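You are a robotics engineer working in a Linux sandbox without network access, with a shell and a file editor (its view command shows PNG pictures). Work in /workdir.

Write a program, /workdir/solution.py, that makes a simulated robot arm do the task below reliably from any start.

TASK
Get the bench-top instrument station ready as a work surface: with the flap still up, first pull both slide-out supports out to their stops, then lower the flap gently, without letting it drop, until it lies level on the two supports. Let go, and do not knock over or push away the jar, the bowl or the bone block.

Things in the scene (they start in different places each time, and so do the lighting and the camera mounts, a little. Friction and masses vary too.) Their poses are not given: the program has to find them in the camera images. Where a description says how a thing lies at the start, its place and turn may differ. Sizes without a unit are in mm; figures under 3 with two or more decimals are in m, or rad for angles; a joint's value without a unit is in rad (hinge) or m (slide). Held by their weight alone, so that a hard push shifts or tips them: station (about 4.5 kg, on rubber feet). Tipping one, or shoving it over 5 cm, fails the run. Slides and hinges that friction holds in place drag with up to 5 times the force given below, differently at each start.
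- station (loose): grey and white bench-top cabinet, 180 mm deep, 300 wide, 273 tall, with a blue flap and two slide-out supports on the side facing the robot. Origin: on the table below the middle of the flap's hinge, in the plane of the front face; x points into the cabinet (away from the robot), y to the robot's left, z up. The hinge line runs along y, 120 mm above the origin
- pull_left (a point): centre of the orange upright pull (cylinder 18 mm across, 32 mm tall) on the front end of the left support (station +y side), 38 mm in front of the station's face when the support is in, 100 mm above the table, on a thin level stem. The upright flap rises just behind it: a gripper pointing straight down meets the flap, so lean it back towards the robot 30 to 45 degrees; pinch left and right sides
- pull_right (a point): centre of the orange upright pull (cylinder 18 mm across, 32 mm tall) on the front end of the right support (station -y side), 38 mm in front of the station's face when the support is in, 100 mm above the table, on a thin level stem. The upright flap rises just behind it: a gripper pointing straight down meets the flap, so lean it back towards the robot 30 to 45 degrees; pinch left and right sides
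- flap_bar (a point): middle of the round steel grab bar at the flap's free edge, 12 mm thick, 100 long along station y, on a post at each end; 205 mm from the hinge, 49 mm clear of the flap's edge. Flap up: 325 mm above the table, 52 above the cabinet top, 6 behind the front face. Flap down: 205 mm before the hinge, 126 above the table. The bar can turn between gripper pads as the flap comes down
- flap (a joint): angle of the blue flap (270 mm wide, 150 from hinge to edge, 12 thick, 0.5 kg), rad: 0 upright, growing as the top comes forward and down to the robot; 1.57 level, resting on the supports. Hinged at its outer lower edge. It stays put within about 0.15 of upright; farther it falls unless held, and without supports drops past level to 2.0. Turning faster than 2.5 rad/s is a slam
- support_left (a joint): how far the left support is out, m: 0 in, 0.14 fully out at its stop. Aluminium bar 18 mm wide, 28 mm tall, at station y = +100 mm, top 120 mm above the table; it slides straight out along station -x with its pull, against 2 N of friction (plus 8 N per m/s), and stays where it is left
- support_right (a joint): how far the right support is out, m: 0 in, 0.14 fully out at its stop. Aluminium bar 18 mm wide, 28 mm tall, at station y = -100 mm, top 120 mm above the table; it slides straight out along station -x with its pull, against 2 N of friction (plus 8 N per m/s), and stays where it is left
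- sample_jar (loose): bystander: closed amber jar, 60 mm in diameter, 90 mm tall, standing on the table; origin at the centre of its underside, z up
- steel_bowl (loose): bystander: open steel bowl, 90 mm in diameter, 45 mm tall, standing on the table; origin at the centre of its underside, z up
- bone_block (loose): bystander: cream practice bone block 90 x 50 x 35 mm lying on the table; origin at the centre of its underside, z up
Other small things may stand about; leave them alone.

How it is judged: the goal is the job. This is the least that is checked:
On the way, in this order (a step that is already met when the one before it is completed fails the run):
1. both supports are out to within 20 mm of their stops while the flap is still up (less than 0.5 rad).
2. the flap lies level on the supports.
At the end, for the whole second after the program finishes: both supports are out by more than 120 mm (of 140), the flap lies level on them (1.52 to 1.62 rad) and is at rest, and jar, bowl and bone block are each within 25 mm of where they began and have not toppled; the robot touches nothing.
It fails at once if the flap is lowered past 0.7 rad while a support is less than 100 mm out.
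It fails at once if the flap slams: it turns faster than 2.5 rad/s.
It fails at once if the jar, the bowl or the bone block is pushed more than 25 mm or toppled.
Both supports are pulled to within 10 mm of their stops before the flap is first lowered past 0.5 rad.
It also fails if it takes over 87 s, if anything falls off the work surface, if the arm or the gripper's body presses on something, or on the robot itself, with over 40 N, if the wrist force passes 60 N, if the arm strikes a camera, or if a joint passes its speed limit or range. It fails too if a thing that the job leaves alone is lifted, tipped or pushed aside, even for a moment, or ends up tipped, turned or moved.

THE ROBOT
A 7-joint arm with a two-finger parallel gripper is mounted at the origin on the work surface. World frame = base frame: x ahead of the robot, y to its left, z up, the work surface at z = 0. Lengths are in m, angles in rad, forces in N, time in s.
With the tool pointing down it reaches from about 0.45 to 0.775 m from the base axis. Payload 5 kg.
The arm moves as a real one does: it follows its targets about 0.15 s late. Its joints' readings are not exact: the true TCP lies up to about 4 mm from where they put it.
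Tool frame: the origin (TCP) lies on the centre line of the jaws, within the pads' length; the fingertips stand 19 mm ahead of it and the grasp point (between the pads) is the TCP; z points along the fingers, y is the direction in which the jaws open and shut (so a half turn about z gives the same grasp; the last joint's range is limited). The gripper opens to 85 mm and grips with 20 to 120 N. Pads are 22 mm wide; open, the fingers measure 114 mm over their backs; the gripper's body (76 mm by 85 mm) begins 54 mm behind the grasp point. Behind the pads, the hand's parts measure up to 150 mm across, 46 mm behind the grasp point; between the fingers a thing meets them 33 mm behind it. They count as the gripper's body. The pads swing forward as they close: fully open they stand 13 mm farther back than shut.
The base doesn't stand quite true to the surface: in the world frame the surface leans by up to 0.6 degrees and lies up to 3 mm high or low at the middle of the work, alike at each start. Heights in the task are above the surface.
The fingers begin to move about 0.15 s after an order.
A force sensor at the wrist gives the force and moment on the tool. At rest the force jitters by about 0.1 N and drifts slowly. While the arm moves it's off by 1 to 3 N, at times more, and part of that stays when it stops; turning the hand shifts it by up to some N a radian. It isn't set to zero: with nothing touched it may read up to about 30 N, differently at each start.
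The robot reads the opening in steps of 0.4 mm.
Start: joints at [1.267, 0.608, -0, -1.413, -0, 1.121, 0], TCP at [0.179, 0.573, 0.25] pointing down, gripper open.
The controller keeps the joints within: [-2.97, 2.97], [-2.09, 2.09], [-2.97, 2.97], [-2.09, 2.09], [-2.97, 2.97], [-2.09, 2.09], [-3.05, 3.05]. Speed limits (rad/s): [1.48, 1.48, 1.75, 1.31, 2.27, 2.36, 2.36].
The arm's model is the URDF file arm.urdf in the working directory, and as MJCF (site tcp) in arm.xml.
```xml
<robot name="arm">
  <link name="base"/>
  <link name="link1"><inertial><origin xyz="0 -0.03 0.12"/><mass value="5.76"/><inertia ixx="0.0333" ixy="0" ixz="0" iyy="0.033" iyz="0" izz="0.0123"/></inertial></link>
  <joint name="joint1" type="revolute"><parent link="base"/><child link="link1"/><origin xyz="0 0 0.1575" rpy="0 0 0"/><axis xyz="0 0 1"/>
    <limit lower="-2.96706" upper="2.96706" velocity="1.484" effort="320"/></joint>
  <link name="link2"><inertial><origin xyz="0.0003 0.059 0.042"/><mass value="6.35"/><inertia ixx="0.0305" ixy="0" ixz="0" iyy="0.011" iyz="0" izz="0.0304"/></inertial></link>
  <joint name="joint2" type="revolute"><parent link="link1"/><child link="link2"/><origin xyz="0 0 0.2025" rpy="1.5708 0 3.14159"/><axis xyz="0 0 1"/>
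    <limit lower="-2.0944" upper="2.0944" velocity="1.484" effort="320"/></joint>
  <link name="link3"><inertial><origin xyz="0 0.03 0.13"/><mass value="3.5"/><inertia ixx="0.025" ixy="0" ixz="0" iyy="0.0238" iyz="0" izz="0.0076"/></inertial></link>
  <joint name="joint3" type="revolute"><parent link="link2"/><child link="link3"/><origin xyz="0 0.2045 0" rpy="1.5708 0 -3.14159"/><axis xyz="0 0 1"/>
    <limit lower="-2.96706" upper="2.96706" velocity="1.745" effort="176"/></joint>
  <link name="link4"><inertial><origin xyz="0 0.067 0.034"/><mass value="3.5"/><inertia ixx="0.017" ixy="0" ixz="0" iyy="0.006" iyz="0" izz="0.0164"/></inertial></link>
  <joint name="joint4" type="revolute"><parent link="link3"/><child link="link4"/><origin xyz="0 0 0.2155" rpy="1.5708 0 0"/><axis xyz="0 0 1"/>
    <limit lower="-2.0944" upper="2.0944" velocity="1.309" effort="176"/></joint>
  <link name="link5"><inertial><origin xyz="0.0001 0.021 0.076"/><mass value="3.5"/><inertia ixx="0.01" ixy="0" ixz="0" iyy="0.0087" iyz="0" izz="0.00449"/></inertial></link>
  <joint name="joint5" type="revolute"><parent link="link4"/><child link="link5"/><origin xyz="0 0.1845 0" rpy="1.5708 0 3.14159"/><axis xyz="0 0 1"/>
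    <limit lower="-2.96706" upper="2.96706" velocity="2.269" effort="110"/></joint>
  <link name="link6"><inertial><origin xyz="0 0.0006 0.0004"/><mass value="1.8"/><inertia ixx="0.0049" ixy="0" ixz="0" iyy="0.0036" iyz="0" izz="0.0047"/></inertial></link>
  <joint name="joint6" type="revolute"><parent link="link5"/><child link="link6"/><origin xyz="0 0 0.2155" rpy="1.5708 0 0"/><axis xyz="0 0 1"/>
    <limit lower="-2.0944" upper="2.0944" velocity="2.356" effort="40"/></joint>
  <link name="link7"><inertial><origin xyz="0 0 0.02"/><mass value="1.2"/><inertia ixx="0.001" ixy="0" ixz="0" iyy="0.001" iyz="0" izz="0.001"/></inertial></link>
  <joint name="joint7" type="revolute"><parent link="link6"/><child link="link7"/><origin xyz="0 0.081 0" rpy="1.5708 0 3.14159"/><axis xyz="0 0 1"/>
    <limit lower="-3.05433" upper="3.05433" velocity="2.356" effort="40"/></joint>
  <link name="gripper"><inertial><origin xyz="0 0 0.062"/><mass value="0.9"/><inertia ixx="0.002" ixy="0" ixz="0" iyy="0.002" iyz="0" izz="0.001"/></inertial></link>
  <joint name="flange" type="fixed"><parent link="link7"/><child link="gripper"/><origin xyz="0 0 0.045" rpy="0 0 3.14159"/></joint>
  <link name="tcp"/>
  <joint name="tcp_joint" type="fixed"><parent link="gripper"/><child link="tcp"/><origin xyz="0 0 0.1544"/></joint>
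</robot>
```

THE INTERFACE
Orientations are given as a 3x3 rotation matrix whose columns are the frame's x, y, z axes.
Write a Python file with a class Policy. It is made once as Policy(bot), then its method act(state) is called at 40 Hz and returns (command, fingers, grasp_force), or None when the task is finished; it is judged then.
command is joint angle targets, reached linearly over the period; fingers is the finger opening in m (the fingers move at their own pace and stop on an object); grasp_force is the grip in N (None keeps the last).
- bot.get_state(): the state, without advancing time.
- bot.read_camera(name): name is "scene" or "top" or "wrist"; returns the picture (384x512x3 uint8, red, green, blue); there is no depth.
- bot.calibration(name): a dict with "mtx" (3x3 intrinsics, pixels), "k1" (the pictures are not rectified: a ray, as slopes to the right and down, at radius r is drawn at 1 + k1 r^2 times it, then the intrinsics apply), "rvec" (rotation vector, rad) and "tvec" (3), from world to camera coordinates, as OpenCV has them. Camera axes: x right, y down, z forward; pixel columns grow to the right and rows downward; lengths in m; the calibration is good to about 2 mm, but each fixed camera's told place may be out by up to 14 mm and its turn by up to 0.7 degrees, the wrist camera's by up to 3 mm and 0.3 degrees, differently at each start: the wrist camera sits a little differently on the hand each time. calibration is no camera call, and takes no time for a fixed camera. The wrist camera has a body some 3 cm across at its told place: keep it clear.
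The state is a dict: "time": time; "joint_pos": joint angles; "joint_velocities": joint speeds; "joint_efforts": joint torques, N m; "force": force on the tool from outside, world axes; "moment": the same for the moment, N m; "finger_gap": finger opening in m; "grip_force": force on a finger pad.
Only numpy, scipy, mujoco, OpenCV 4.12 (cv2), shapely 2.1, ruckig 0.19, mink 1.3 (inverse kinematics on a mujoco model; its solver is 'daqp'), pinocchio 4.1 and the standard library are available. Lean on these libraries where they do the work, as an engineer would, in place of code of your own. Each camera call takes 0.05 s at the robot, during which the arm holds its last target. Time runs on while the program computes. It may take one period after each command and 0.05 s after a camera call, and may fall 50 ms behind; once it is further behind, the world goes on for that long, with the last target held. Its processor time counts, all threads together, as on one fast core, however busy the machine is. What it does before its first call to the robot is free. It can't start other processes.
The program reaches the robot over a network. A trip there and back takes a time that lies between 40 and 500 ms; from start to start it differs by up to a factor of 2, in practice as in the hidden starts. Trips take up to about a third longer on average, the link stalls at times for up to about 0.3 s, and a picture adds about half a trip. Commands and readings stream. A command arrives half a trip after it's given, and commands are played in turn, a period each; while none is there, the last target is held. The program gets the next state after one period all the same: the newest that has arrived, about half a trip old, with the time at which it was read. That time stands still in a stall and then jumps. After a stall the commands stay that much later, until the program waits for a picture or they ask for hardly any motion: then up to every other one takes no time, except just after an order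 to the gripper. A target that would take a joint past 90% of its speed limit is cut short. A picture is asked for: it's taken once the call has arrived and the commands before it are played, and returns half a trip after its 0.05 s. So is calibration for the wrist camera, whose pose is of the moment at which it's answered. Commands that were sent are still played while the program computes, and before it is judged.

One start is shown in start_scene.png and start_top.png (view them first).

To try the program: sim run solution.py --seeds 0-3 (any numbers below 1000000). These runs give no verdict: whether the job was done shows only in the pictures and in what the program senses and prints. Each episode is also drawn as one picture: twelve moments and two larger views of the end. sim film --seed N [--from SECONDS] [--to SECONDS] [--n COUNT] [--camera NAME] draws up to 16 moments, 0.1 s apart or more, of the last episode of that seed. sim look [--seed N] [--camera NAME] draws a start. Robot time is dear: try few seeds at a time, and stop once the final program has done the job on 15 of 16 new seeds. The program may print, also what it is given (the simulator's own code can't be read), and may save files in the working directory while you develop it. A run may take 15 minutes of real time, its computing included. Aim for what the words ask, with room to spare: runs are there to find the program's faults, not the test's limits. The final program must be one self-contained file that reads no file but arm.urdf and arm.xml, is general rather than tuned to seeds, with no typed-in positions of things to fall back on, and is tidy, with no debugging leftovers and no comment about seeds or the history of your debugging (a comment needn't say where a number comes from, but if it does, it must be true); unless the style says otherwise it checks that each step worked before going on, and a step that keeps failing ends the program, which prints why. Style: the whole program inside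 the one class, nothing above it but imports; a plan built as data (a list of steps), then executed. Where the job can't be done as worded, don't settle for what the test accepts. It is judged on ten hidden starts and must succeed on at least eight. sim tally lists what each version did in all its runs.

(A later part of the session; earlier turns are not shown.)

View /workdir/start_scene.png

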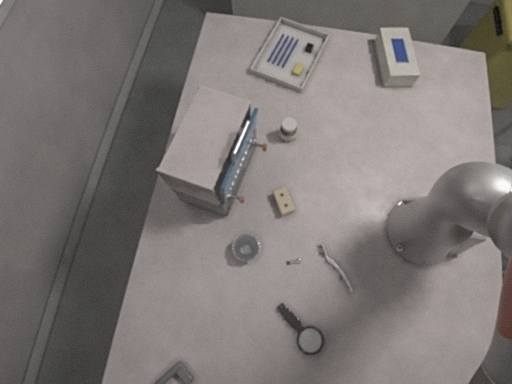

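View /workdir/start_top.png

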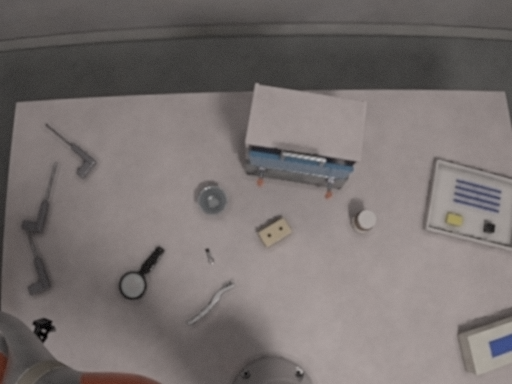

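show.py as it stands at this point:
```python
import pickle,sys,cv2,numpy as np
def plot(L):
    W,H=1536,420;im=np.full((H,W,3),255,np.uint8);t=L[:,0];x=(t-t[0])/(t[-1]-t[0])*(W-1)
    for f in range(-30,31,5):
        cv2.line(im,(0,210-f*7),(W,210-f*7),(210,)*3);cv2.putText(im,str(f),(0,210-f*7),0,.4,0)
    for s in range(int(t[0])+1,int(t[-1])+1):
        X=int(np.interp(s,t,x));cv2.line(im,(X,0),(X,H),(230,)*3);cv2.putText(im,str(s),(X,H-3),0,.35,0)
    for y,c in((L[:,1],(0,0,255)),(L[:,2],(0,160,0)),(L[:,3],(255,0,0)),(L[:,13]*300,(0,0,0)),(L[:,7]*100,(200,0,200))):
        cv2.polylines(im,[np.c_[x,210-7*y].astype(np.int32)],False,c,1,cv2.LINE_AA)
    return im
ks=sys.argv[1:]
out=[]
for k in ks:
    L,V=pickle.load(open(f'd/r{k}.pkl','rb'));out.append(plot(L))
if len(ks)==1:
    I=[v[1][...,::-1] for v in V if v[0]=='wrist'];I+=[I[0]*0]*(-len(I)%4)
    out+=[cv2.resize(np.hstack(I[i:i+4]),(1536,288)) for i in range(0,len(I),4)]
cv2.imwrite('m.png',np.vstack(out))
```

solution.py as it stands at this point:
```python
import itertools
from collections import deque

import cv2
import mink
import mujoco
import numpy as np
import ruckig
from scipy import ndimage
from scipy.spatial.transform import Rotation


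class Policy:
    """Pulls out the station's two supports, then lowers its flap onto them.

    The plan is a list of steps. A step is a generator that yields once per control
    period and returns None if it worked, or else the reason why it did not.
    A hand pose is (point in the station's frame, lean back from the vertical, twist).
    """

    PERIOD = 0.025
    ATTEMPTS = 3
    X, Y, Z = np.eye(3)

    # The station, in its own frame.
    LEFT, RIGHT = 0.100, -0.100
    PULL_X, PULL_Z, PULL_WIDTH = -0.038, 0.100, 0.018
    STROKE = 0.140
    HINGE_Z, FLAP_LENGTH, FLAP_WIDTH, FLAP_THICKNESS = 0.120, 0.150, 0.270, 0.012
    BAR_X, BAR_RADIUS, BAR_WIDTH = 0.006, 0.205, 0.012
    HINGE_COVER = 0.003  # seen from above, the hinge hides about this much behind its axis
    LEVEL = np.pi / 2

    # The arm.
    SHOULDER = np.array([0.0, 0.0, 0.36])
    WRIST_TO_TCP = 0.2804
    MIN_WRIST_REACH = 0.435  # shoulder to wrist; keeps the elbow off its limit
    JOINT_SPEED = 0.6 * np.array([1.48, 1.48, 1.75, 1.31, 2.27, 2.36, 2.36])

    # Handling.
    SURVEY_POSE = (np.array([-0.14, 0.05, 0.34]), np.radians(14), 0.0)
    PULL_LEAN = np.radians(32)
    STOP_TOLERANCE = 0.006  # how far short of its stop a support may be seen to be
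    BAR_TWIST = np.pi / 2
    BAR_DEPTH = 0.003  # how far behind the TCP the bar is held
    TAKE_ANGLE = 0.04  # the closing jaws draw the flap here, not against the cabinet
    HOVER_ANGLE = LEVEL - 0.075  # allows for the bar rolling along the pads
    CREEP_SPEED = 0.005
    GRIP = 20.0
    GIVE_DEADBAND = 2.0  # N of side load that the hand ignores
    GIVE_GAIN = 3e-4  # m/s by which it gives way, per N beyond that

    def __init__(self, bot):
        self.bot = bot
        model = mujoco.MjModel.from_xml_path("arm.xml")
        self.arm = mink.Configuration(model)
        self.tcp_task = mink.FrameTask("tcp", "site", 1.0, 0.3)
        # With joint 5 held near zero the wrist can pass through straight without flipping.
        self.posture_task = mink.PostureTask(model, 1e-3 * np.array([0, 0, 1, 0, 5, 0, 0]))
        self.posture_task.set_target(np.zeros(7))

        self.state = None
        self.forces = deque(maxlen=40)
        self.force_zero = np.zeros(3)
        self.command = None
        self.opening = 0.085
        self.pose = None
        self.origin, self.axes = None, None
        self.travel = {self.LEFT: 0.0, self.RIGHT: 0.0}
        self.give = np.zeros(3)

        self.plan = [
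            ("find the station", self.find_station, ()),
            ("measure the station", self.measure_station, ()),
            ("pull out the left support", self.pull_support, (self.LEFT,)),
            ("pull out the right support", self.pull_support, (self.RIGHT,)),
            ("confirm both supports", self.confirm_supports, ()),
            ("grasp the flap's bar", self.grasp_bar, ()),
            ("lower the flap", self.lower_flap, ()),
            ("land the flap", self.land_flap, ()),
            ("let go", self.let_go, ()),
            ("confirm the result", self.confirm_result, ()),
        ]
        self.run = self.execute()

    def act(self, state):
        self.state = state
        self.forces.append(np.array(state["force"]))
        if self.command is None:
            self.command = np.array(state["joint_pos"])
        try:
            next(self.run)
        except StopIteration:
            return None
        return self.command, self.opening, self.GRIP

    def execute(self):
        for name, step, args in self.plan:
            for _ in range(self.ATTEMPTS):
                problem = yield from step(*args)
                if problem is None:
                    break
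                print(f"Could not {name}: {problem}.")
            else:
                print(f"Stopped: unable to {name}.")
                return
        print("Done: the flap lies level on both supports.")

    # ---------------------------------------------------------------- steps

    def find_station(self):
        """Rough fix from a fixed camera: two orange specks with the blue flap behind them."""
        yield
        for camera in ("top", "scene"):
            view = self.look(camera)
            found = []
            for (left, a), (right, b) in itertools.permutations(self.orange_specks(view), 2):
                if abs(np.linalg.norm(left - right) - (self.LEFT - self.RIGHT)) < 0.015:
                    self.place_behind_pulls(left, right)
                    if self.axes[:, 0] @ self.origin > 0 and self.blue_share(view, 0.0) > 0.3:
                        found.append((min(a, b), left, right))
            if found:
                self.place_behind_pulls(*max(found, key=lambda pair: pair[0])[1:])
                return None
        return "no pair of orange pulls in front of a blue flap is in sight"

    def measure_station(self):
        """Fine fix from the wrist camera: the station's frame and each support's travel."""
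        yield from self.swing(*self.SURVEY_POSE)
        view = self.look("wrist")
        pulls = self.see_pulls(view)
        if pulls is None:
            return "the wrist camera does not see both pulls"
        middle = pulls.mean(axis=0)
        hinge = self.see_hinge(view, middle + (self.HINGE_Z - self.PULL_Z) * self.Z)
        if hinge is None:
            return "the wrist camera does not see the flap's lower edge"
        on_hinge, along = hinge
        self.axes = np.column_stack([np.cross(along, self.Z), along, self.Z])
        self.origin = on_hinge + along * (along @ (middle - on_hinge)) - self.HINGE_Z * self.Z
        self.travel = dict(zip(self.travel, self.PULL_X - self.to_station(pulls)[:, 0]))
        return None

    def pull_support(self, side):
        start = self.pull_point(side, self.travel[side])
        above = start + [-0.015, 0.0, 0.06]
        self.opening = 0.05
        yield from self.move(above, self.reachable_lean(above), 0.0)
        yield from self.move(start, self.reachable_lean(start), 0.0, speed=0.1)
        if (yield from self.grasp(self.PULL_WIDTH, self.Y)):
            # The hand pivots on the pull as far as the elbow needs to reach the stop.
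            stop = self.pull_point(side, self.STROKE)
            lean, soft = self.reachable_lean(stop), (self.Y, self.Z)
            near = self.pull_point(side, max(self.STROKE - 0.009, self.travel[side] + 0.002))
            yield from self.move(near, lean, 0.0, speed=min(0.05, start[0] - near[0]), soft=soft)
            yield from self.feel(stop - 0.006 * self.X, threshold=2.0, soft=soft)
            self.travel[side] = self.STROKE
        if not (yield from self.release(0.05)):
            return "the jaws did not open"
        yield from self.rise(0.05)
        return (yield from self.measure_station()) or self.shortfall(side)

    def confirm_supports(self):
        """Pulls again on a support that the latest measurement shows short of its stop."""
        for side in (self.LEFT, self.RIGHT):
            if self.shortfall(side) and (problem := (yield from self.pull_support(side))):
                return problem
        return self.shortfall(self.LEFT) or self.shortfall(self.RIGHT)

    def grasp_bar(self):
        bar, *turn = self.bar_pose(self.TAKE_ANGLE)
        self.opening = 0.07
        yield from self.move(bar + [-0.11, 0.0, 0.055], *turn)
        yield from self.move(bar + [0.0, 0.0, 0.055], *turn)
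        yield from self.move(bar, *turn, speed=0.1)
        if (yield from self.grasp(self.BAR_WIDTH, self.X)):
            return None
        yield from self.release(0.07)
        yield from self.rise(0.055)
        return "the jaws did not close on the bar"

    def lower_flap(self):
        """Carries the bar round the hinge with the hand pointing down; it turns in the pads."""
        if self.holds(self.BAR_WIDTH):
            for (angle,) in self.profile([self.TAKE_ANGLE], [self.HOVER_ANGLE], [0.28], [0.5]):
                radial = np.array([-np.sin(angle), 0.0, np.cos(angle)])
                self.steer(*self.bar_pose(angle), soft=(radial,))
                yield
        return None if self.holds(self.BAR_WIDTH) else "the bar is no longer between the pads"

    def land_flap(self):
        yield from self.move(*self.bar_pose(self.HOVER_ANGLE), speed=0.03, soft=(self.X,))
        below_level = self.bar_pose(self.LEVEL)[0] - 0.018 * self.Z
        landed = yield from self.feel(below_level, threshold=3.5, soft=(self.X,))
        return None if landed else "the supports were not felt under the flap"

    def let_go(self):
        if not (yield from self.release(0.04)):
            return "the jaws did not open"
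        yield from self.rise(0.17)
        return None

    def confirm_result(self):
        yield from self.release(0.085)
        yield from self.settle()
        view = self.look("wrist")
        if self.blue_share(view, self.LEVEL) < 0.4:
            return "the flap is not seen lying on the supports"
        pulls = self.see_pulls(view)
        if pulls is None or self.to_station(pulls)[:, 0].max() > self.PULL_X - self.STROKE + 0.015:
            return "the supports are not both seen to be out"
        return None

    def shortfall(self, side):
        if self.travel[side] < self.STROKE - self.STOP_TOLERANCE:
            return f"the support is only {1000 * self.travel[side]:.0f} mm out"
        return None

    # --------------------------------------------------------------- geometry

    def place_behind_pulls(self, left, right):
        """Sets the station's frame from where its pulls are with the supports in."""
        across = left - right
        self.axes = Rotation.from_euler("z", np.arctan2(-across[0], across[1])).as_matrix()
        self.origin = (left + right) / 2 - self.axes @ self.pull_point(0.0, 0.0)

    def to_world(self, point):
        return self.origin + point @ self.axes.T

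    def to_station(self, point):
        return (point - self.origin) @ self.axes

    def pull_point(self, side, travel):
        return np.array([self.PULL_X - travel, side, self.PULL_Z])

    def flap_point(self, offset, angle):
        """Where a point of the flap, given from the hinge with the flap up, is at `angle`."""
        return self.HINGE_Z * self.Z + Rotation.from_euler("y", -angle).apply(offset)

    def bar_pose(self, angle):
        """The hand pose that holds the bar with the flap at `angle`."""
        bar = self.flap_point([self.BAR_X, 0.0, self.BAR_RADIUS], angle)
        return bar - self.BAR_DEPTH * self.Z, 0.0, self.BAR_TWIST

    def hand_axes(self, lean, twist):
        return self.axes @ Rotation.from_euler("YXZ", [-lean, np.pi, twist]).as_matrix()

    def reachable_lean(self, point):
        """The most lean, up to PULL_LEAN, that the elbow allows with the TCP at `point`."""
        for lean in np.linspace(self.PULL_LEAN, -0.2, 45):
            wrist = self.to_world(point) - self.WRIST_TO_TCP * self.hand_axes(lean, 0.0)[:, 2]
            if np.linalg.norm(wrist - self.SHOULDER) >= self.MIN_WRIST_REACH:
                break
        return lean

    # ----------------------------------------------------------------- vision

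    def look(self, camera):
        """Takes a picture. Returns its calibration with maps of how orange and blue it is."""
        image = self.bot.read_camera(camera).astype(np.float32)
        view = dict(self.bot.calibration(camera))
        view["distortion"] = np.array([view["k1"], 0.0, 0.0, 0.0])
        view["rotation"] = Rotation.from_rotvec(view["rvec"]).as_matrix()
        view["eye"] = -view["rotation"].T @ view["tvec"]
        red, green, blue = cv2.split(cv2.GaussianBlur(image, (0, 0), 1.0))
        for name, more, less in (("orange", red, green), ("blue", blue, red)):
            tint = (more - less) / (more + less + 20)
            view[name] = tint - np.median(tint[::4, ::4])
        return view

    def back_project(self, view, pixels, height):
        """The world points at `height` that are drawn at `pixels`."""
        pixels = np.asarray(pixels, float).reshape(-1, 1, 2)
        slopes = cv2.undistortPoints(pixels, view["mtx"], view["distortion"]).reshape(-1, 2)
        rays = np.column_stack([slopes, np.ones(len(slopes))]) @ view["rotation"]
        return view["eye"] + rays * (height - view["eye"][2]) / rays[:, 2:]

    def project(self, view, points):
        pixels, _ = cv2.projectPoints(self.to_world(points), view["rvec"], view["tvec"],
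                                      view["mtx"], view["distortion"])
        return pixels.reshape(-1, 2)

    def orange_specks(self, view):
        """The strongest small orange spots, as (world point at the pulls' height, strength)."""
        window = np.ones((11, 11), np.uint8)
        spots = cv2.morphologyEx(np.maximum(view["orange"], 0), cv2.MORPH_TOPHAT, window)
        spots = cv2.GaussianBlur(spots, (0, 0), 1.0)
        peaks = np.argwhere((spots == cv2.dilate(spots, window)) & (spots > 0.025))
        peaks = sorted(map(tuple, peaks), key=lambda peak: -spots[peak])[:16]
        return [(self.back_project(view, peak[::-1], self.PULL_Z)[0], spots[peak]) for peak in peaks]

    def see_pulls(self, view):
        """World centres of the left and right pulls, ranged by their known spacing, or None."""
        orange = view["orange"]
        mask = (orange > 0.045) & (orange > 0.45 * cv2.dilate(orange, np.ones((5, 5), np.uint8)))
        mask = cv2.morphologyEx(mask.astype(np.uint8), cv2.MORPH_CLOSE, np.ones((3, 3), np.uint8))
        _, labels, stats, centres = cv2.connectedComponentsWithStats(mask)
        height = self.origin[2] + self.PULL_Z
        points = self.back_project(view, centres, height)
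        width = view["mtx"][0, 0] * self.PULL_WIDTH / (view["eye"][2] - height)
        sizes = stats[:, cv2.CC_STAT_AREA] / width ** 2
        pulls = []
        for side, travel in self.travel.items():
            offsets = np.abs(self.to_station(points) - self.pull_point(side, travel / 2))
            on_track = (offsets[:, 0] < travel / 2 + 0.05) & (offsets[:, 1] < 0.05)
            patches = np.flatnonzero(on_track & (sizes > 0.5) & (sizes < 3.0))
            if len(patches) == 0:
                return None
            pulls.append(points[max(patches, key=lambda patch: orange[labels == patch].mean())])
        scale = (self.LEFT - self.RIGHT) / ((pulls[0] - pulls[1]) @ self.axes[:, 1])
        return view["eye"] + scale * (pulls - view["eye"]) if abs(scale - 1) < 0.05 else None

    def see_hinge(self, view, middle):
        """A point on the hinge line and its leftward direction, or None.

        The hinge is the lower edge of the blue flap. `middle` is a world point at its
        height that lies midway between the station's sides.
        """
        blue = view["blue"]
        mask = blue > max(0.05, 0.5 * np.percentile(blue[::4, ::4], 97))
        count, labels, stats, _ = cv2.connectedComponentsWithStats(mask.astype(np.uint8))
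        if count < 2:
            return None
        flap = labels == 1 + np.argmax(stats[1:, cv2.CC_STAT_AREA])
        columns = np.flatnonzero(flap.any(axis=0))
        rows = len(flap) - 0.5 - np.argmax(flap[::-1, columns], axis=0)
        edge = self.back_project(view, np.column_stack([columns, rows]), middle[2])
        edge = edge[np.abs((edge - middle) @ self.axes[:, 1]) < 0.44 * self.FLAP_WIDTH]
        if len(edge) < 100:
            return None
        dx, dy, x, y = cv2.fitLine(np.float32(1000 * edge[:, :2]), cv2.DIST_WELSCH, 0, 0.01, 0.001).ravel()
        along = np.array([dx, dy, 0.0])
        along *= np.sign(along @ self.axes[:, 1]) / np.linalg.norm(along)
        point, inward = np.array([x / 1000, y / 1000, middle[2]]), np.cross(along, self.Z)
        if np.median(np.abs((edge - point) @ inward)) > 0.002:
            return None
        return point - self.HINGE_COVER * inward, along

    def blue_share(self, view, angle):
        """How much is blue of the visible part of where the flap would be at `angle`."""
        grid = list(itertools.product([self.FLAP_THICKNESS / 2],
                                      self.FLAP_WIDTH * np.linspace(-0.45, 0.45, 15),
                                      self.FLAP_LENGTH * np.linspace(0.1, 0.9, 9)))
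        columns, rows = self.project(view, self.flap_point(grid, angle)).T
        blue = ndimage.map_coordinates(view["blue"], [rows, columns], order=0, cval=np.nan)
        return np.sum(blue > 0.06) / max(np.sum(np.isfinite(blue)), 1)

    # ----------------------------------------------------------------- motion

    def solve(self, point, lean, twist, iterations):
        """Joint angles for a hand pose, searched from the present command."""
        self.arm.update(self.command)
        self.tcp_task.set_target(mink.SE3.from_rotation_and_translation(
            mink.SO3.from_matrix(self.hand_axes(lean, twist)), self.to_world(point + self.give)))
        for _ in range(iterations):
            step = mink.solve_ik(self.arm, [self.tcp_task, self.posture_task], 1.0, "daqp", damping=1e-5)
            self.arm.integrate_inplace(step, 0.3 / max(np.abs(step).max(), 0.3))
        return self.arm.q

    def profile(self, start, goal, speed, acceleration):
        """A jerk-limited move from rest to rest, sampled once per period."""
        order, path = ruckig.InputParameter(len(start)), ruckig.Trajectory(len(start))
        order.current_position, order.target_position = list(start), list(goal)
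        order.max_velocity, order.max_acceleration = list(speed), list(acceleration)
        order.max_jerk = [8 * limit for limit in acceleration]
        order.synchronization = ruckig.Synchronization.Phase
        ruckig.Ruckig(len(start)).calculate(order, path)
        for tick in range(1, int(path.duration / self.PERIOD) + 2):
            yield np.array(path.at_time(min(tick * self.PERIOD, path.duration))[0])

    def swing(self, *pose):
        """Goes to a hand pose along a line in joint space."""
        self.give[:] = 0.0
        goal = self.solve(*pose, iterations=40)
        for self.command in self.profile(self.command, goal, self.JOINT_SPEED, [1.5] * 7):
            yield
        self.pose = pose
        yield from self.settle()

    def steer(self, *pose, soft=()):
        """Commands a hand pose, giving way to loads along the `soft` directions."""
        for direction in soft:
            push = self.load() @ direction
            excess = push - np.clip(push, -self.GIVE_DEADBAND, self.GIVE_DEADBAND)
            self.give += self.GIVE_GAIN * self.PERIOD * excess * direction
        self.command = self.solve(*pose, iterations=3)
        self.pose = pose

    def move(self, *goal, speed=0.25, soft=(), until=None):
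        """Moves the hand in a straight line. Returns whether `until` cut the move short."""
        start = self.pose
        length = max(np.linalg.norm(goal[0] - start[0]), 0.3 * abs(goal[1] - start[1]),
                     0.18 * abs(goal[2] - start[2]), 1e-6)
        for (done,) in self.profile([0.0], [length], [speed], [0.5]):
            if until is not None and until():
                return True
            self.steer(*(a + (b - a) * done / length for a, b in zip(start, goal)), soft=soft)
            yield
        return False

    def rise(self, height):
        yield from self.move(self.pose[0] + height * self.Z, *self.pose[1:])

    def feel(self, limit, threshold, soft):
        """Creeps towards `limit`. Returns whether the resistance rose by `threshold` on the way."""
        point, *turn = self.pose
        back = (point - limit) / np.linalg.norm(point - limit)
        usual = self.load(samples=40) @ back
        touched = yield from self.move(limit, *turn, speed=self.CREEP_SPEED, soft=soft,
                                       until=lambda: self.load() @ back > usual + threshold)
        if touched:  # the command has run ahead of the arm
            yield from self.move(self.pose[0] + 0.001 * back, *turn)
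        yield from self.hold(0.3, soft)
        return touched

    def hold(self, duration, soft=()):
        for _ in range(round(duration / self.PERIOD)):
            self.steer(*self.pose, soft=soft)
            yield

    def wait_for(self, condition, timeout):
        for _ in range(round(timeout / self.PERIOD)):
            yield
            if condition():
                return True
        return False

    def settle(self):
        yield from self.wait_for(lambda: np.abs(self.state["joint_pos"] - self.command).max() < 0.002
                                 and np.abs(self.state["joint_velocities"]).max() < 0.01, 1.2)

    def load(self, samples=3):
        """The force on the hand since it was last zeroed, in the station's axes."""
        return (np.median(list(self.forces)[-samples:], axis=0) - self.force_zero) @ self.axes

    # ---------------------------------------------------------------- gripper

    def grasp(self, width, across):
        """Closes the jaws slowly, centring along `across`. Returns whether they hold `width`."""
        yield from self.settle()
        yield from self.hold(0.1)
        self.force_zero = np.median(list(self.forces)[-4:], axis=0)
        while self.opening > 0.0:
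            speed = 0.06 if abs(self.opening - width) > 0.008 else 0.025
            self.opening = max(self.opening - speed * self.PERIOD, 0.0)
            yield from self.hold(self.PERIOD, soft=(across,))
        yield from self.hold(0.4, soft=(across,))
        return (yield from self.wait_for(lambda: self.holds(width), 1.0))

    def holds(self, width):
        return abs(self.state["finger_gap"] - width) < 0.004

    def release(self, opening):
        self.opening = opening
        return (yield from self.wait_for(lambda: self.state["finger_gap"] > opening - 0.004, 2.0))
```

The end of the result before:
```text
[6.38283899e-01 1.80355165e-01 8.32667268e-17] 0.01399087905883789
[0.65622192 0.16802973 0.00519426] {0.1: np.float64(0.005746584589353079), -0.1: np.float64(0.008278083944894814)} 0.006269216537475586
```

```bash
cd /workdir; cat solution.py dbg_tail.py > dev.py; sim run dev.py --seeds 1-2; python show.py 1 2
```

View /workdir/m.png

```text
seed 1: ran (47.58 s)
  peaks (forces smoothed over 0.04 s; joint_speed as a share of its limit): {'wrist_N': 20.61, 'joint_speed': 0.6}
  printed:
    log 1
    meas 2.35 [0.6533 0.1657 0.0068] 24.67 [0.0026 0.0047]
      feel True [ 3.4 -3.3 -2.2] [ 3.8 -2.  -0.4] [-0.1758  0.1     0.1   ] [ 0.     -0.0002 -0.0007] 0.18
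    meas 14.75 [0.6539 0.1658 0.0053] 24.93 [0.1382 0.0059]
      feel True [10.2  1.2 -3.3] [2.4 2.7 4.1] [-0.1787 -0.1     0.1   ] [ 0.     -0.0005 -0.0016] 0.4
    meas 28.2083 [0.6532 0.1648 0.0054] 24.6 [0.1384 0.1382]
      feel True [ 7.1 -5.3 -0.5] [-9.5 -5.6 16.4] [-0.2043  0.      0.1273] [ 0.0029  0.     -0.0008] 0.0
    end 0.92 [-0.1723  0.0996  0.0986 -0.1709 -0.1004  0.0986]
    Done: the flap lies level on both supports.
seed 2: ran (49.96 s)
  peaks (forces smoothed over 0.04 s; joint_speed as a share of its limit): {'wrist_N': 24.6, 'joint_speed': 0.6}
  printed:
    log 2
    meas 2.325 [ 0.5982 -0.0953  0.0057] -21.21 [0.0091 0.0032]
      feel True [ 8.4 -4.8 -2.6] [ 6.7 -2.7  0.1] [-0.1786  0.1     0.1   ] [ 0.     -0.0002 -0.0007] 0.14
    meas 15.2667 [ 0.5982 -0.0969  0.0032] -20.64 [0.1391 0.0039]
      feel True [ 9.5 -3.1 -0.6] [ 9.2  2.9 -1.7] [-0.183 -0.1    0.1  ] [ 0.      0.0005 -0.0008] -0.08
    meas 30.1333 [ 0.5968 -0.0975  0.0037] -20.92 [0.1398 0.1388]
      feel True [6.4 3.5 0.7] [-11.8   5.   18.3] [-0.2044  0.      0.1259] [ 0.0015  0.     -0.0003] 0.0
    end 0.92 [-0.1756  0.103   0.0997 -0.1745 -0.097   0.0997]
    Done: the flap lies level on both supports.
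seed 1 drawn, picture: /workdir/pics/film_4_1.png
seed 2 drawn, picture: /workdir/pics/film_4_2.png
2 run
```

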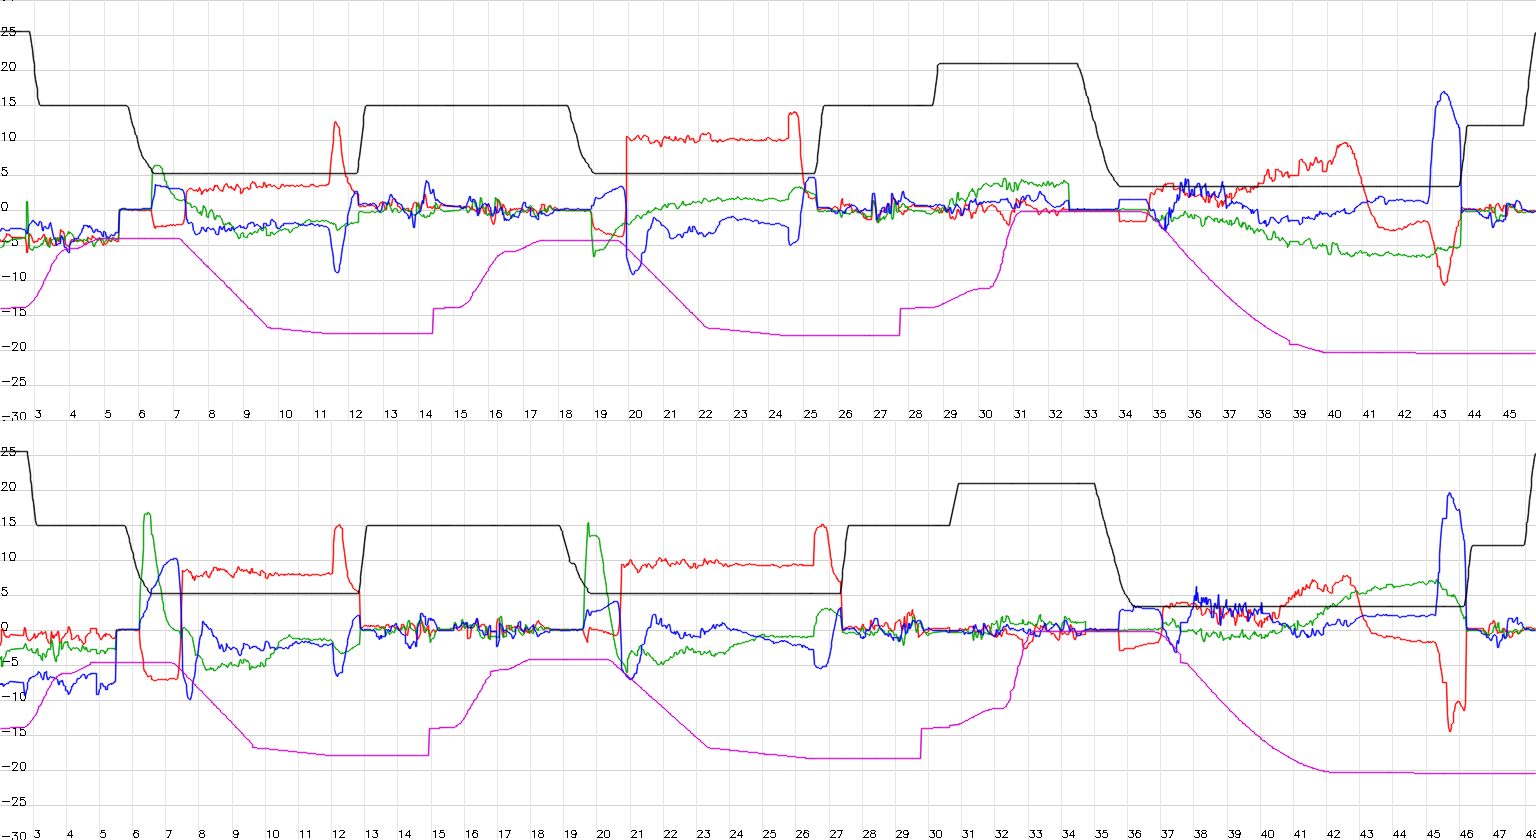

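```bash
cd /workdir; cat > edit.py <<'E'
s=open('solution.py').read()
def rep(a,b):
    global s
    assert s.count(a)==1,a;s=s.replace(a,b)
def between(a,b,new):
    global s
    i=s.index(a);j=s.index(b,i) if b else len(s);s=s[:i]+new+s[j:]
rep("HINGE_COVER = 0.003","HINGE_COVER = 0.002")
rep("MIN_WRIST_REACH = 0.435","MIN_WRIST_REACH = 0.423")
rep("-0.2, 45)","-0.2, 90)")
rep("CREEP_SPEED = 0.005","CREEP_SPEED = 0.003")
rep("    GRIP = 20.0\n","    PULL_GRIP, BAR_GRIP = 40.0, 20.0\n")
rep("    JOINT_SPEED =","    CAMERA_IN_HAND, CAMERA_RADIUS = np.array([0.069, 0.022, -0.123]), 0.016\n    JOINT_SPEED =")
rep("self.opening = 0.085\n","self.opening, self.grip = 0.085, self.BAR_GRIP\n")
rep("self.opening, self.GRIP","self.opening, self.grip")
between("    def pull_support","        if not (yield from self.release(0.05","""    def pull_support(self, side):
        \"\"\"Pinches a pull, draws it out until the stop is felt, and measures the result.\"\"\"
        start = self.pull_point(side, self.travel[side] - self.PULL_BITE)
        above = start + [-0.015, 0.0, 0.06]
        lean = self.reachable_lean(start)
        camera = self.to_station(self.to_world(start) + self.hand_axes(lean, 0.0) @ self.CAMERA_IN_HAND)
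        if camera[0] > -self.CAMERA_RADIUS:
            return "the station is too near for the hand to lean clear of the flap"
        self.opening = 0.05
        yield from self.swing(above, self.reachable_lean(above), 0.0)
        yield from self.move(start, lean, 0.0, speed=0.1)
        if (yield from self.grasp(self.PULL_WIDTH, self.PULL_GRIP, self.Y)):
            # The hand pivots on the pull as far as the elbow needs to reach the stop.
            limit = self.pull_point(side, self.STROKE + 0.008)
            near = self.pull_point(side, max(self.STROKE - 0.011, self.travel[side]))
            speed = min(0.05, start[0] - near[0])  # a second or more, to gauge the drag
            soft = (self.Y, self.Z)
            yield from self.move(near, self.reachable_lean(limit), 0.0, speed=speed, soft=soft)
            yield from self.feel(limit, threshold=2.0, soft=soft)
            self.travel[side] = self.STROKE
""")
rep("self.grasp(self.BAR_WIDTH, self.X)","self.grasp(self.BAR_WIDTH, self.BAR_GRIP, self.X)")
rep("soft=(radial,)","soft=(radial, self.Y)")
rep("""        yield from self.move(*self.bar_pose(self.HOVER_ANGLE), speed=0.03, soft=(self.X,))""","""        soft = (self.X, self.Y)
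        yield from self.move(*self.bar_pose(self.HOVER_ANGLE), speed=0.03, soft=soft)""")
rep("threshold=3.5, soft=(self.X,)","threshold=4.0, soft=soft")
rep("self.STROKE + 0.015","self.STROKE + 0.018")
between("    def feel","    def hold",'''    def feel(self, limit, threshold, soft):
        """Creeps towards `limit` until contact, then eases off. Returns whether it touched.

        Contact is a sudden rise in resistance by `threshold`, or a slow one by twice that.
        """
        point, *turn = self.pose
        back = (point - limit) / np.linalg.norm(point - limit)
        at_first = self.load(self.forces.maxlen) @ back

        def contact():
            lately = self.load(self.forces.maxlen) @ back
            return self.load() @ back > min(lately, at_first + threshold) + threshold

        touched = yield from self.move(limit, *turn, speed=self.CREEP_SPEED, soft=soft, until=contact)
        if touched:  # the command has run ahead of the arm
            yield from self.move(self.pose[0] + 0.0007 * back, *turn)
        yield from self.hold(0.5, (*soft, back))
        return touched

''')
rep("def grasp(self, width, across)","def grasp(self, width, grip, across)")
rep("""        while self.opening > 0.0:
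            speed = 0.06 if abs(self.opening - width) > 0.008 else 0.025""","""        self.grip = grip
        while self.opening > 0.0:
            speed = 0.008 if width < self.opening < width + 0.008 else 0.06""")
rep("""        yield from self.swing(*self.SURVEY_POSE)
""","""        yield from self.swing(*self.SURVEY_POSE)
        yield from self.settle()
""")
rep("""        self.pose = pose
        yield from self.settle()
""","""        self.pose = pose
""")
open('solution.py','w').write(s)
E
python edit.py
cat > kin.py <<'E'
import numpy as np,itertools,mujoco
from solution import Policy,Rotation
from multiprocessing import Pool
np.set_printoptions(precision=3,suppress=True,linewidth=170)
def one(a):
    r,az,dy=a
    class K(Policy):
        def find_station(s):
            yield
            s.origin=r*np.array([np.cos(az),np.sin(az),0]);s.axes=Rotation.from_euler('z',az+dy).as_matrix()
        def measure_station(s): yield from s.swing(*s.SURVEY_POSE)
        def confirm_result(s): yield
        def holds(s,w):return True
        def feel(s,*a,**k):
            yield from super().feel(*a,**k);return True
    P=K(None);q=np.array([1.267,.608,0,-1.413,0,1.121,0]);m=mujoco.MjModel.from_xml_path('arm.xml');d=mujoco.MjData(m)
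    sp=0;q4=0;cam=1;tip=1;q3=0;zmin=1
    box=lambda p:np.linalg.norm(np.maximum(0,np.maximum([0,-.15,0]-p,p-[.18,.15,.331 if abs(p[1])<.07 else .273])))
    import io,contextlib;f=io.StringIO()
    with contextlib.redirect_stdout(f):
      while (o:=P.act(dict(force=np.zeros(3),joint_pos=q,joint_velocities=q*0,finger_gap=P.opening))):
        sp=max(sp,(abs(o[0]-q)/.025/P.JOINT_SPEED*.6).max());q=o[0];q4=min(q4,q[3]);q3=max(q3,abs(q[2]))
        d.qpos[:]=q;mujoco.mj_kinematics(m,d);R=d.site_xmat[0].reshape(3,3);p=d.site_xpos[0]
        cam=min(cam,box(P.to_station(p+R@P.CAMERA_IN_HAND)));zmin=min(zmin,p[2])
        if P.pose is None or P.pose[2]==0:
            for sy in(1,-1):
                for v in([.011,sy*.057,.019],[.02,sy*.075,-.046],[.038,sy*.04,-.054]): tip=min(tip,box(P.to_station(p+R@v)))
    return a,np.array([sp,q4,q3,cam,tip,zmin]),f.getvalue()[:14]
for o in Pool(4).map(one,list(itertools.product((.58,.61,.70),(-.35,.35),(-.3,0,.3)))):print(*o)
E
python kin.py
```

```text
multiprocessing.pool.RemoteTraceback: 
"""
Traceback (most recent call last):
  File "/workdir/kin.py", line 24, in one
    cam=min(cam,box(P.to_station(p+R@P.CAMERA_IN_HAND)));zmin=min(zmin,p[2])
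                    ~~~~~~~~~~~~^^^^^^^^^^^^^^^^^^^^^^
  File "/workdir/solution.py", line 240, in to_station
    return (point - self.origin) @ self.axes
            ~~~~~~^~~~~~~~~~~~~
TypeError: unsupported operand type(s) for -: 'float' and 'NoneType'
"""

The above exception was the direct cause of the following exception:

Traceback (most recent call last):
  File "/workdir/kin.py", line 29, in <module>
    for o in Pool(4).map(one,list(itertools.product((.58,.61,.70),(-.35,.35),(-.3,0,.3)))):print(*o)
             ~~~~~~~~~~~^^^^^^^^^^^^^^^^^^^^^^^^^^^^^^^^^^^^^^^^^^^^^^^^^^^^^^^^^^^^^^^^^^
TypeError: unsupported operand type(s) for -: 'float' and 'NoneType'
```

```bash
cd /workdir; sed -i 's/^    STOP_TOLERANCE/    PULL_BITE = 0.002  # the pads go this far past the pull, as drag makes it creep in them\n&/' solution.py; sed -i 's/^        d.qpos\[:\]=q;mujoco.mj_kin/        if P.origin is None: continue\n&/' kin.py; python kin.py
```

```text
(0.58, -0.35, -0.3) [ 0.6   -2.053  0.626  0.043  0.017  0.1  ] Could not pull
(0.58, -0.35, 0) [ 0.6   -2.094  0.239  0.033  0.017  0.1  ] Done: the flap
(0.58, -0.35, 0.3) [ 0.6   -1.995  0.065  0.164  0.066  0.25 ] Could not pull
(0.58, 0.35, -0.3) [ 0.519 -2.053  0.626  0.043  0.017  0.1  ] Could not pull
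(0.58, 0.35, 0) [ 0.6   -2.094  0.239  0.033  0.017  0.1  ] Done: the flap
(0.58, 0.35, 0.3) [ 0.6   -1.995  0.016  0.157  0.037  0.25 ] Could not pull
(0.61, -0.35, -0.3) [ 0.6   -2.069  0.579  0.032  0.017  0.1  ] Done: the flap
(0.61, -0.35, 0) [ 0.6   -2.094  0.288  0.043  0.017  0.1  ] Done: the flap
(0.61, -0.35, 0.3) [ 0.6   -2.069  0.579  0.032  0.017  0.1  ] Done: the flap
(0.61, 0.35, -0.3) [ 0.6   -2.069  0.579  0.032  0.017  0.1  ] Done: the flap
(0.61, 0.35, 0) [ 0.6   -2.094  0.288  0.043  0.017  0.1  ] Done: the flap
(0.61, 0.35, 0.3) [ 0.6   -2.069  0.579  0.032  0.017  0.1  ] Done: the flap
(0.7, -0.35, -0.3) [ 0.672 -2.055  0.658  0.043  0.017  0.1  ] Done: the flap
(0.7, -0.35, 0) [ 0.701 -2.055  0.196  0.043  0.017  0.1  ] Done: the flap
(0.7, -0.35, 0.3) [ 0.672 -2.055  0.658  0.043  0.017  0.1  ] Done: the flap
(0.7, 0.35, -0.3) [ 0.672 -2.055  0.658  0.043  0.017  0.1  ] Done: the flap
(0.7, 0.35, 0) [ 0.701 -2.055  0.196  0.043  0.017  0.1  ] Done: the flap
(0.7, 0.35, 0.3) [ 0.672 -2.055  0.658  0.043  0.017  0.1  ] Done: the flap
```

```bash
cd /workdir; cat > edit.py <<'E'
s=open('solution.py').read()
def rep(a,b):
    global s
    assert s.count(a)==1,a;s=s.replace(a,b)
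rep("""        bar, *turn = self.bar_pose(self.TAKE_ANGLE)
""","""        self.bar_lean = min(0.0, self.reachable_lean(self.bar_pose(self.LEVEL)[0] - 0.01 * self.X))
        bar, *turn = self.bar_pose(self.TAKE_ANGLE)
""")
rep("self.Z, 0.0, self.BAR_TWIST","self.Z, self.bar_lean, self.BAR_TWIST")
rep("        self.give = np.zeros(3)\n","        self.give = np.zeros(3)\n        self.bar_lean = 0.0\n")
rep("with the hand pointing down; it turns in the pads","without turning the hand; the bar turns in the pads")
open('solution.py','w').write(s)
E
python edit.py; python kin.py | grep ', 0)'; cat solution.py dbg_tail.py > dev.py; sim run dev.py --seeds 3-6; python show.py 3 4 5 6
```

View /workdir/m.png

```text
(0.58, -0.35, 0) [ 0.6   -2.061  0.239  0.033  0.017  0.1  ] Done: the flap
(0.58, 0.35, 0) [ 0.6   -2.061  0.239  0.033  0.017  0.1  ] Done: the flap
(0.61, -0.35, 0) [ 0.6   -2.058  0.288  0.043  0.017  0.1  ] Done: the flap
(0.61, 0.35, 0) [ 0.6   -2.058  0.288  0.043  0.017  0.1  ] Done: the flap
(0.7, -0.35, 0) [ 0.701 -2.055  0.196  0.043  0.017  0.1  ] Done: the flap
(0.7, 0.35, 0) [ 0.701 -2.055  0.196  0.043  0.017  0.1  ] Done: the flap
seed 3: ran (54.45 s)
  peaks (forces smoothed over 0.04 s; joint_speed as a share of its limit): {'wrist_N': 20.41, 'joint_speed': 0.6}
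  printed:
    log 4
    meas 3.0833 [ 0.6179 -0.0869  0.0075] 4.74 [0.0178 0.0058]
      feel True [ 3.2 -3.6 -2.7] [ 1.8 -1.1  1.6] [-0.1751  0.1     0.1   ] [ 0.0007  0.0014 -0.0014] 0.0
    meas 17.9333 [ 0.6182 -0.0867  0.0066] 4.94 [0.1379 0.0061]
      feel True [ 9.4 -0.2 -3.8] [-4.4  0.3 10.4] [-0.1765 -0.1     0.1   ] [ 0.001   0.0011 -0.0019] 0.26
    meas 33.0 [ 0.6179 -0.0869  0.0066] 4.76 [0.138  0.1368]
      feel True [ 7.1 -1.9 -1.1] [ 0.9 -1.5 -1.9] [-0.2043  0.      0.1275] [ 0.0028 -0.0005  0.0001] -0.01
    end 0.93 [-0.1749  0.1     0.1    -0.1737 -0.1     0.1   ]
    Done: the flap lies level on both supports.
seed 4: ran (56.63 s)
  peaks (forces smoothed over 0.04 s; joint_speed as a share of its limit): {'wrist_N': 19.0, 'joint_speed': 0.63}
  printed:
    log 5
    meas 2.3083 [0.6884 0.0016 0.0052] -7.7 [0.0026 0.0164]
      feel True [ 9.5  3.1 -4.8] [-7.  -1.2 13.6] [-0.1755  0.1     0.1   ] [ 0.0011  0.0035 -0.002 ] 0.44
    meas 17.7333 [0.6888 0.0016 0.0045] -7.43 [0.1378 0.0174]
      feel True [ 4.3  2.2 -4. ] [-3.   1.9  9.2] [-0.177 -0.1    0.1  ] [ 0.0011  0.0021 -0.002 ] 0.26
    meas 33.1583 [0.6889 0.002  0.0036] -7.45 [0.138  0.1391]
      feel True [ 0.5  3.  -0.1] [0.2 1.5 0.4] [-0.2045  0.      0.1222] [-0.0002  0.002   0.0014] 0.0
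    end 0.92 [-0.1761  0.1004  0.0978 -0.1762 -0.0996  0.0978]
    Done: the flap lies level on both supports.
seed 5: ran (58.4 s)
  peaks (forces smoothed over 0.04 s; joint_speed as a share of its limit): {'wrist_N': 17.39, 'joint_speed': 0.58}
  printed:
    log 3
    meas 2.1083 [0.622  0.0737 0.0066] -6.83 [ 0.0174 -0.0009]
      feel True [ 6.9 -3.6 -4.3] [-4.  -1.5  8.7] [-0.1753  0.1     0.1   ] [ 0.0008  0.0024 -0.0015] 0.29
    meas 16.65 [0.6222 0.0737 0.0045] -6.44 [ 0.1381 -0.0001]
      feel True [ 4.5 -3.4 -3.2] [ 2.6 -0.3  2.4] [-0.1768 -0.1     0.1   ] [ 0.0012  0.0008 -0.002 ] 0.01
    meas 32.8167 [0.6222 0.0735 0.0039] -6.49 [0.1385 0.1381]
      feel True [-0.7  3.6  1.2] [ 0.5  1.5 -1.6] [-0.2047  0.      0.1154] [-0.0013  0.0007  0.0012] -0.0
    end 0.89 [-0.1787  0.0986  0.0992 -0.1783 -0.1014  0.0992]
    Done: the flap lies level on both supports.
seed 6: ran (57.32 s)
  peaks (forces smoothed over 0.04 s; joint_speed as a share of its limit): {'wrist_N': 21.63, 'joint_speed': 0.6}
  printed:
    log 6
    meas 2.8 [ 0.6284 -0.039   0.0086] -1.13 [0.0236 0.011 ]
      feel True [ 9.4 -3.8 -2.7] [ 4.  -2.8  2.5] [-0.179  0.1    0.1  ] [ 0.0013  0.0025 -0.0014] 0.09
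    meas 18.975 [ 0.6285 -0.0399  0.0073] -1.2 [0.1398 0.0114]
      feel True [ 7.8 -3.5 -3.2] [-2.   0.9  7.2] [-0.1781 -0.1     0.1   ] [ 0.0008  0.0013 -0.0017] 0.14
    meas 34.6917 [ 0.6282 -0.0394  0.0071] -0.92 [0.1393 0.1392]
      feel True [ 6.4  2.6 -1.7] [-3.   1.1  9.2] [-0.2044  0.      0.1247] [0.0012 0.0003 0.0017] -0.02
    end 0.91 [-0.1767  0.1012  0.0984 -0.1757 -0.0988  0.0984]
    Done: the flap lies level on both supports.
seed 3 drawn, picture: /workdir/pics/film_8_3.png
seed 4 drawn, picture: /workdir/pics/film_8_4.png
seed 5 drawn, picture: /workdir/pics/film_8_5.png
seed 6 drawn, picture: /workdir/pics/film_8_6.png
4 run
```

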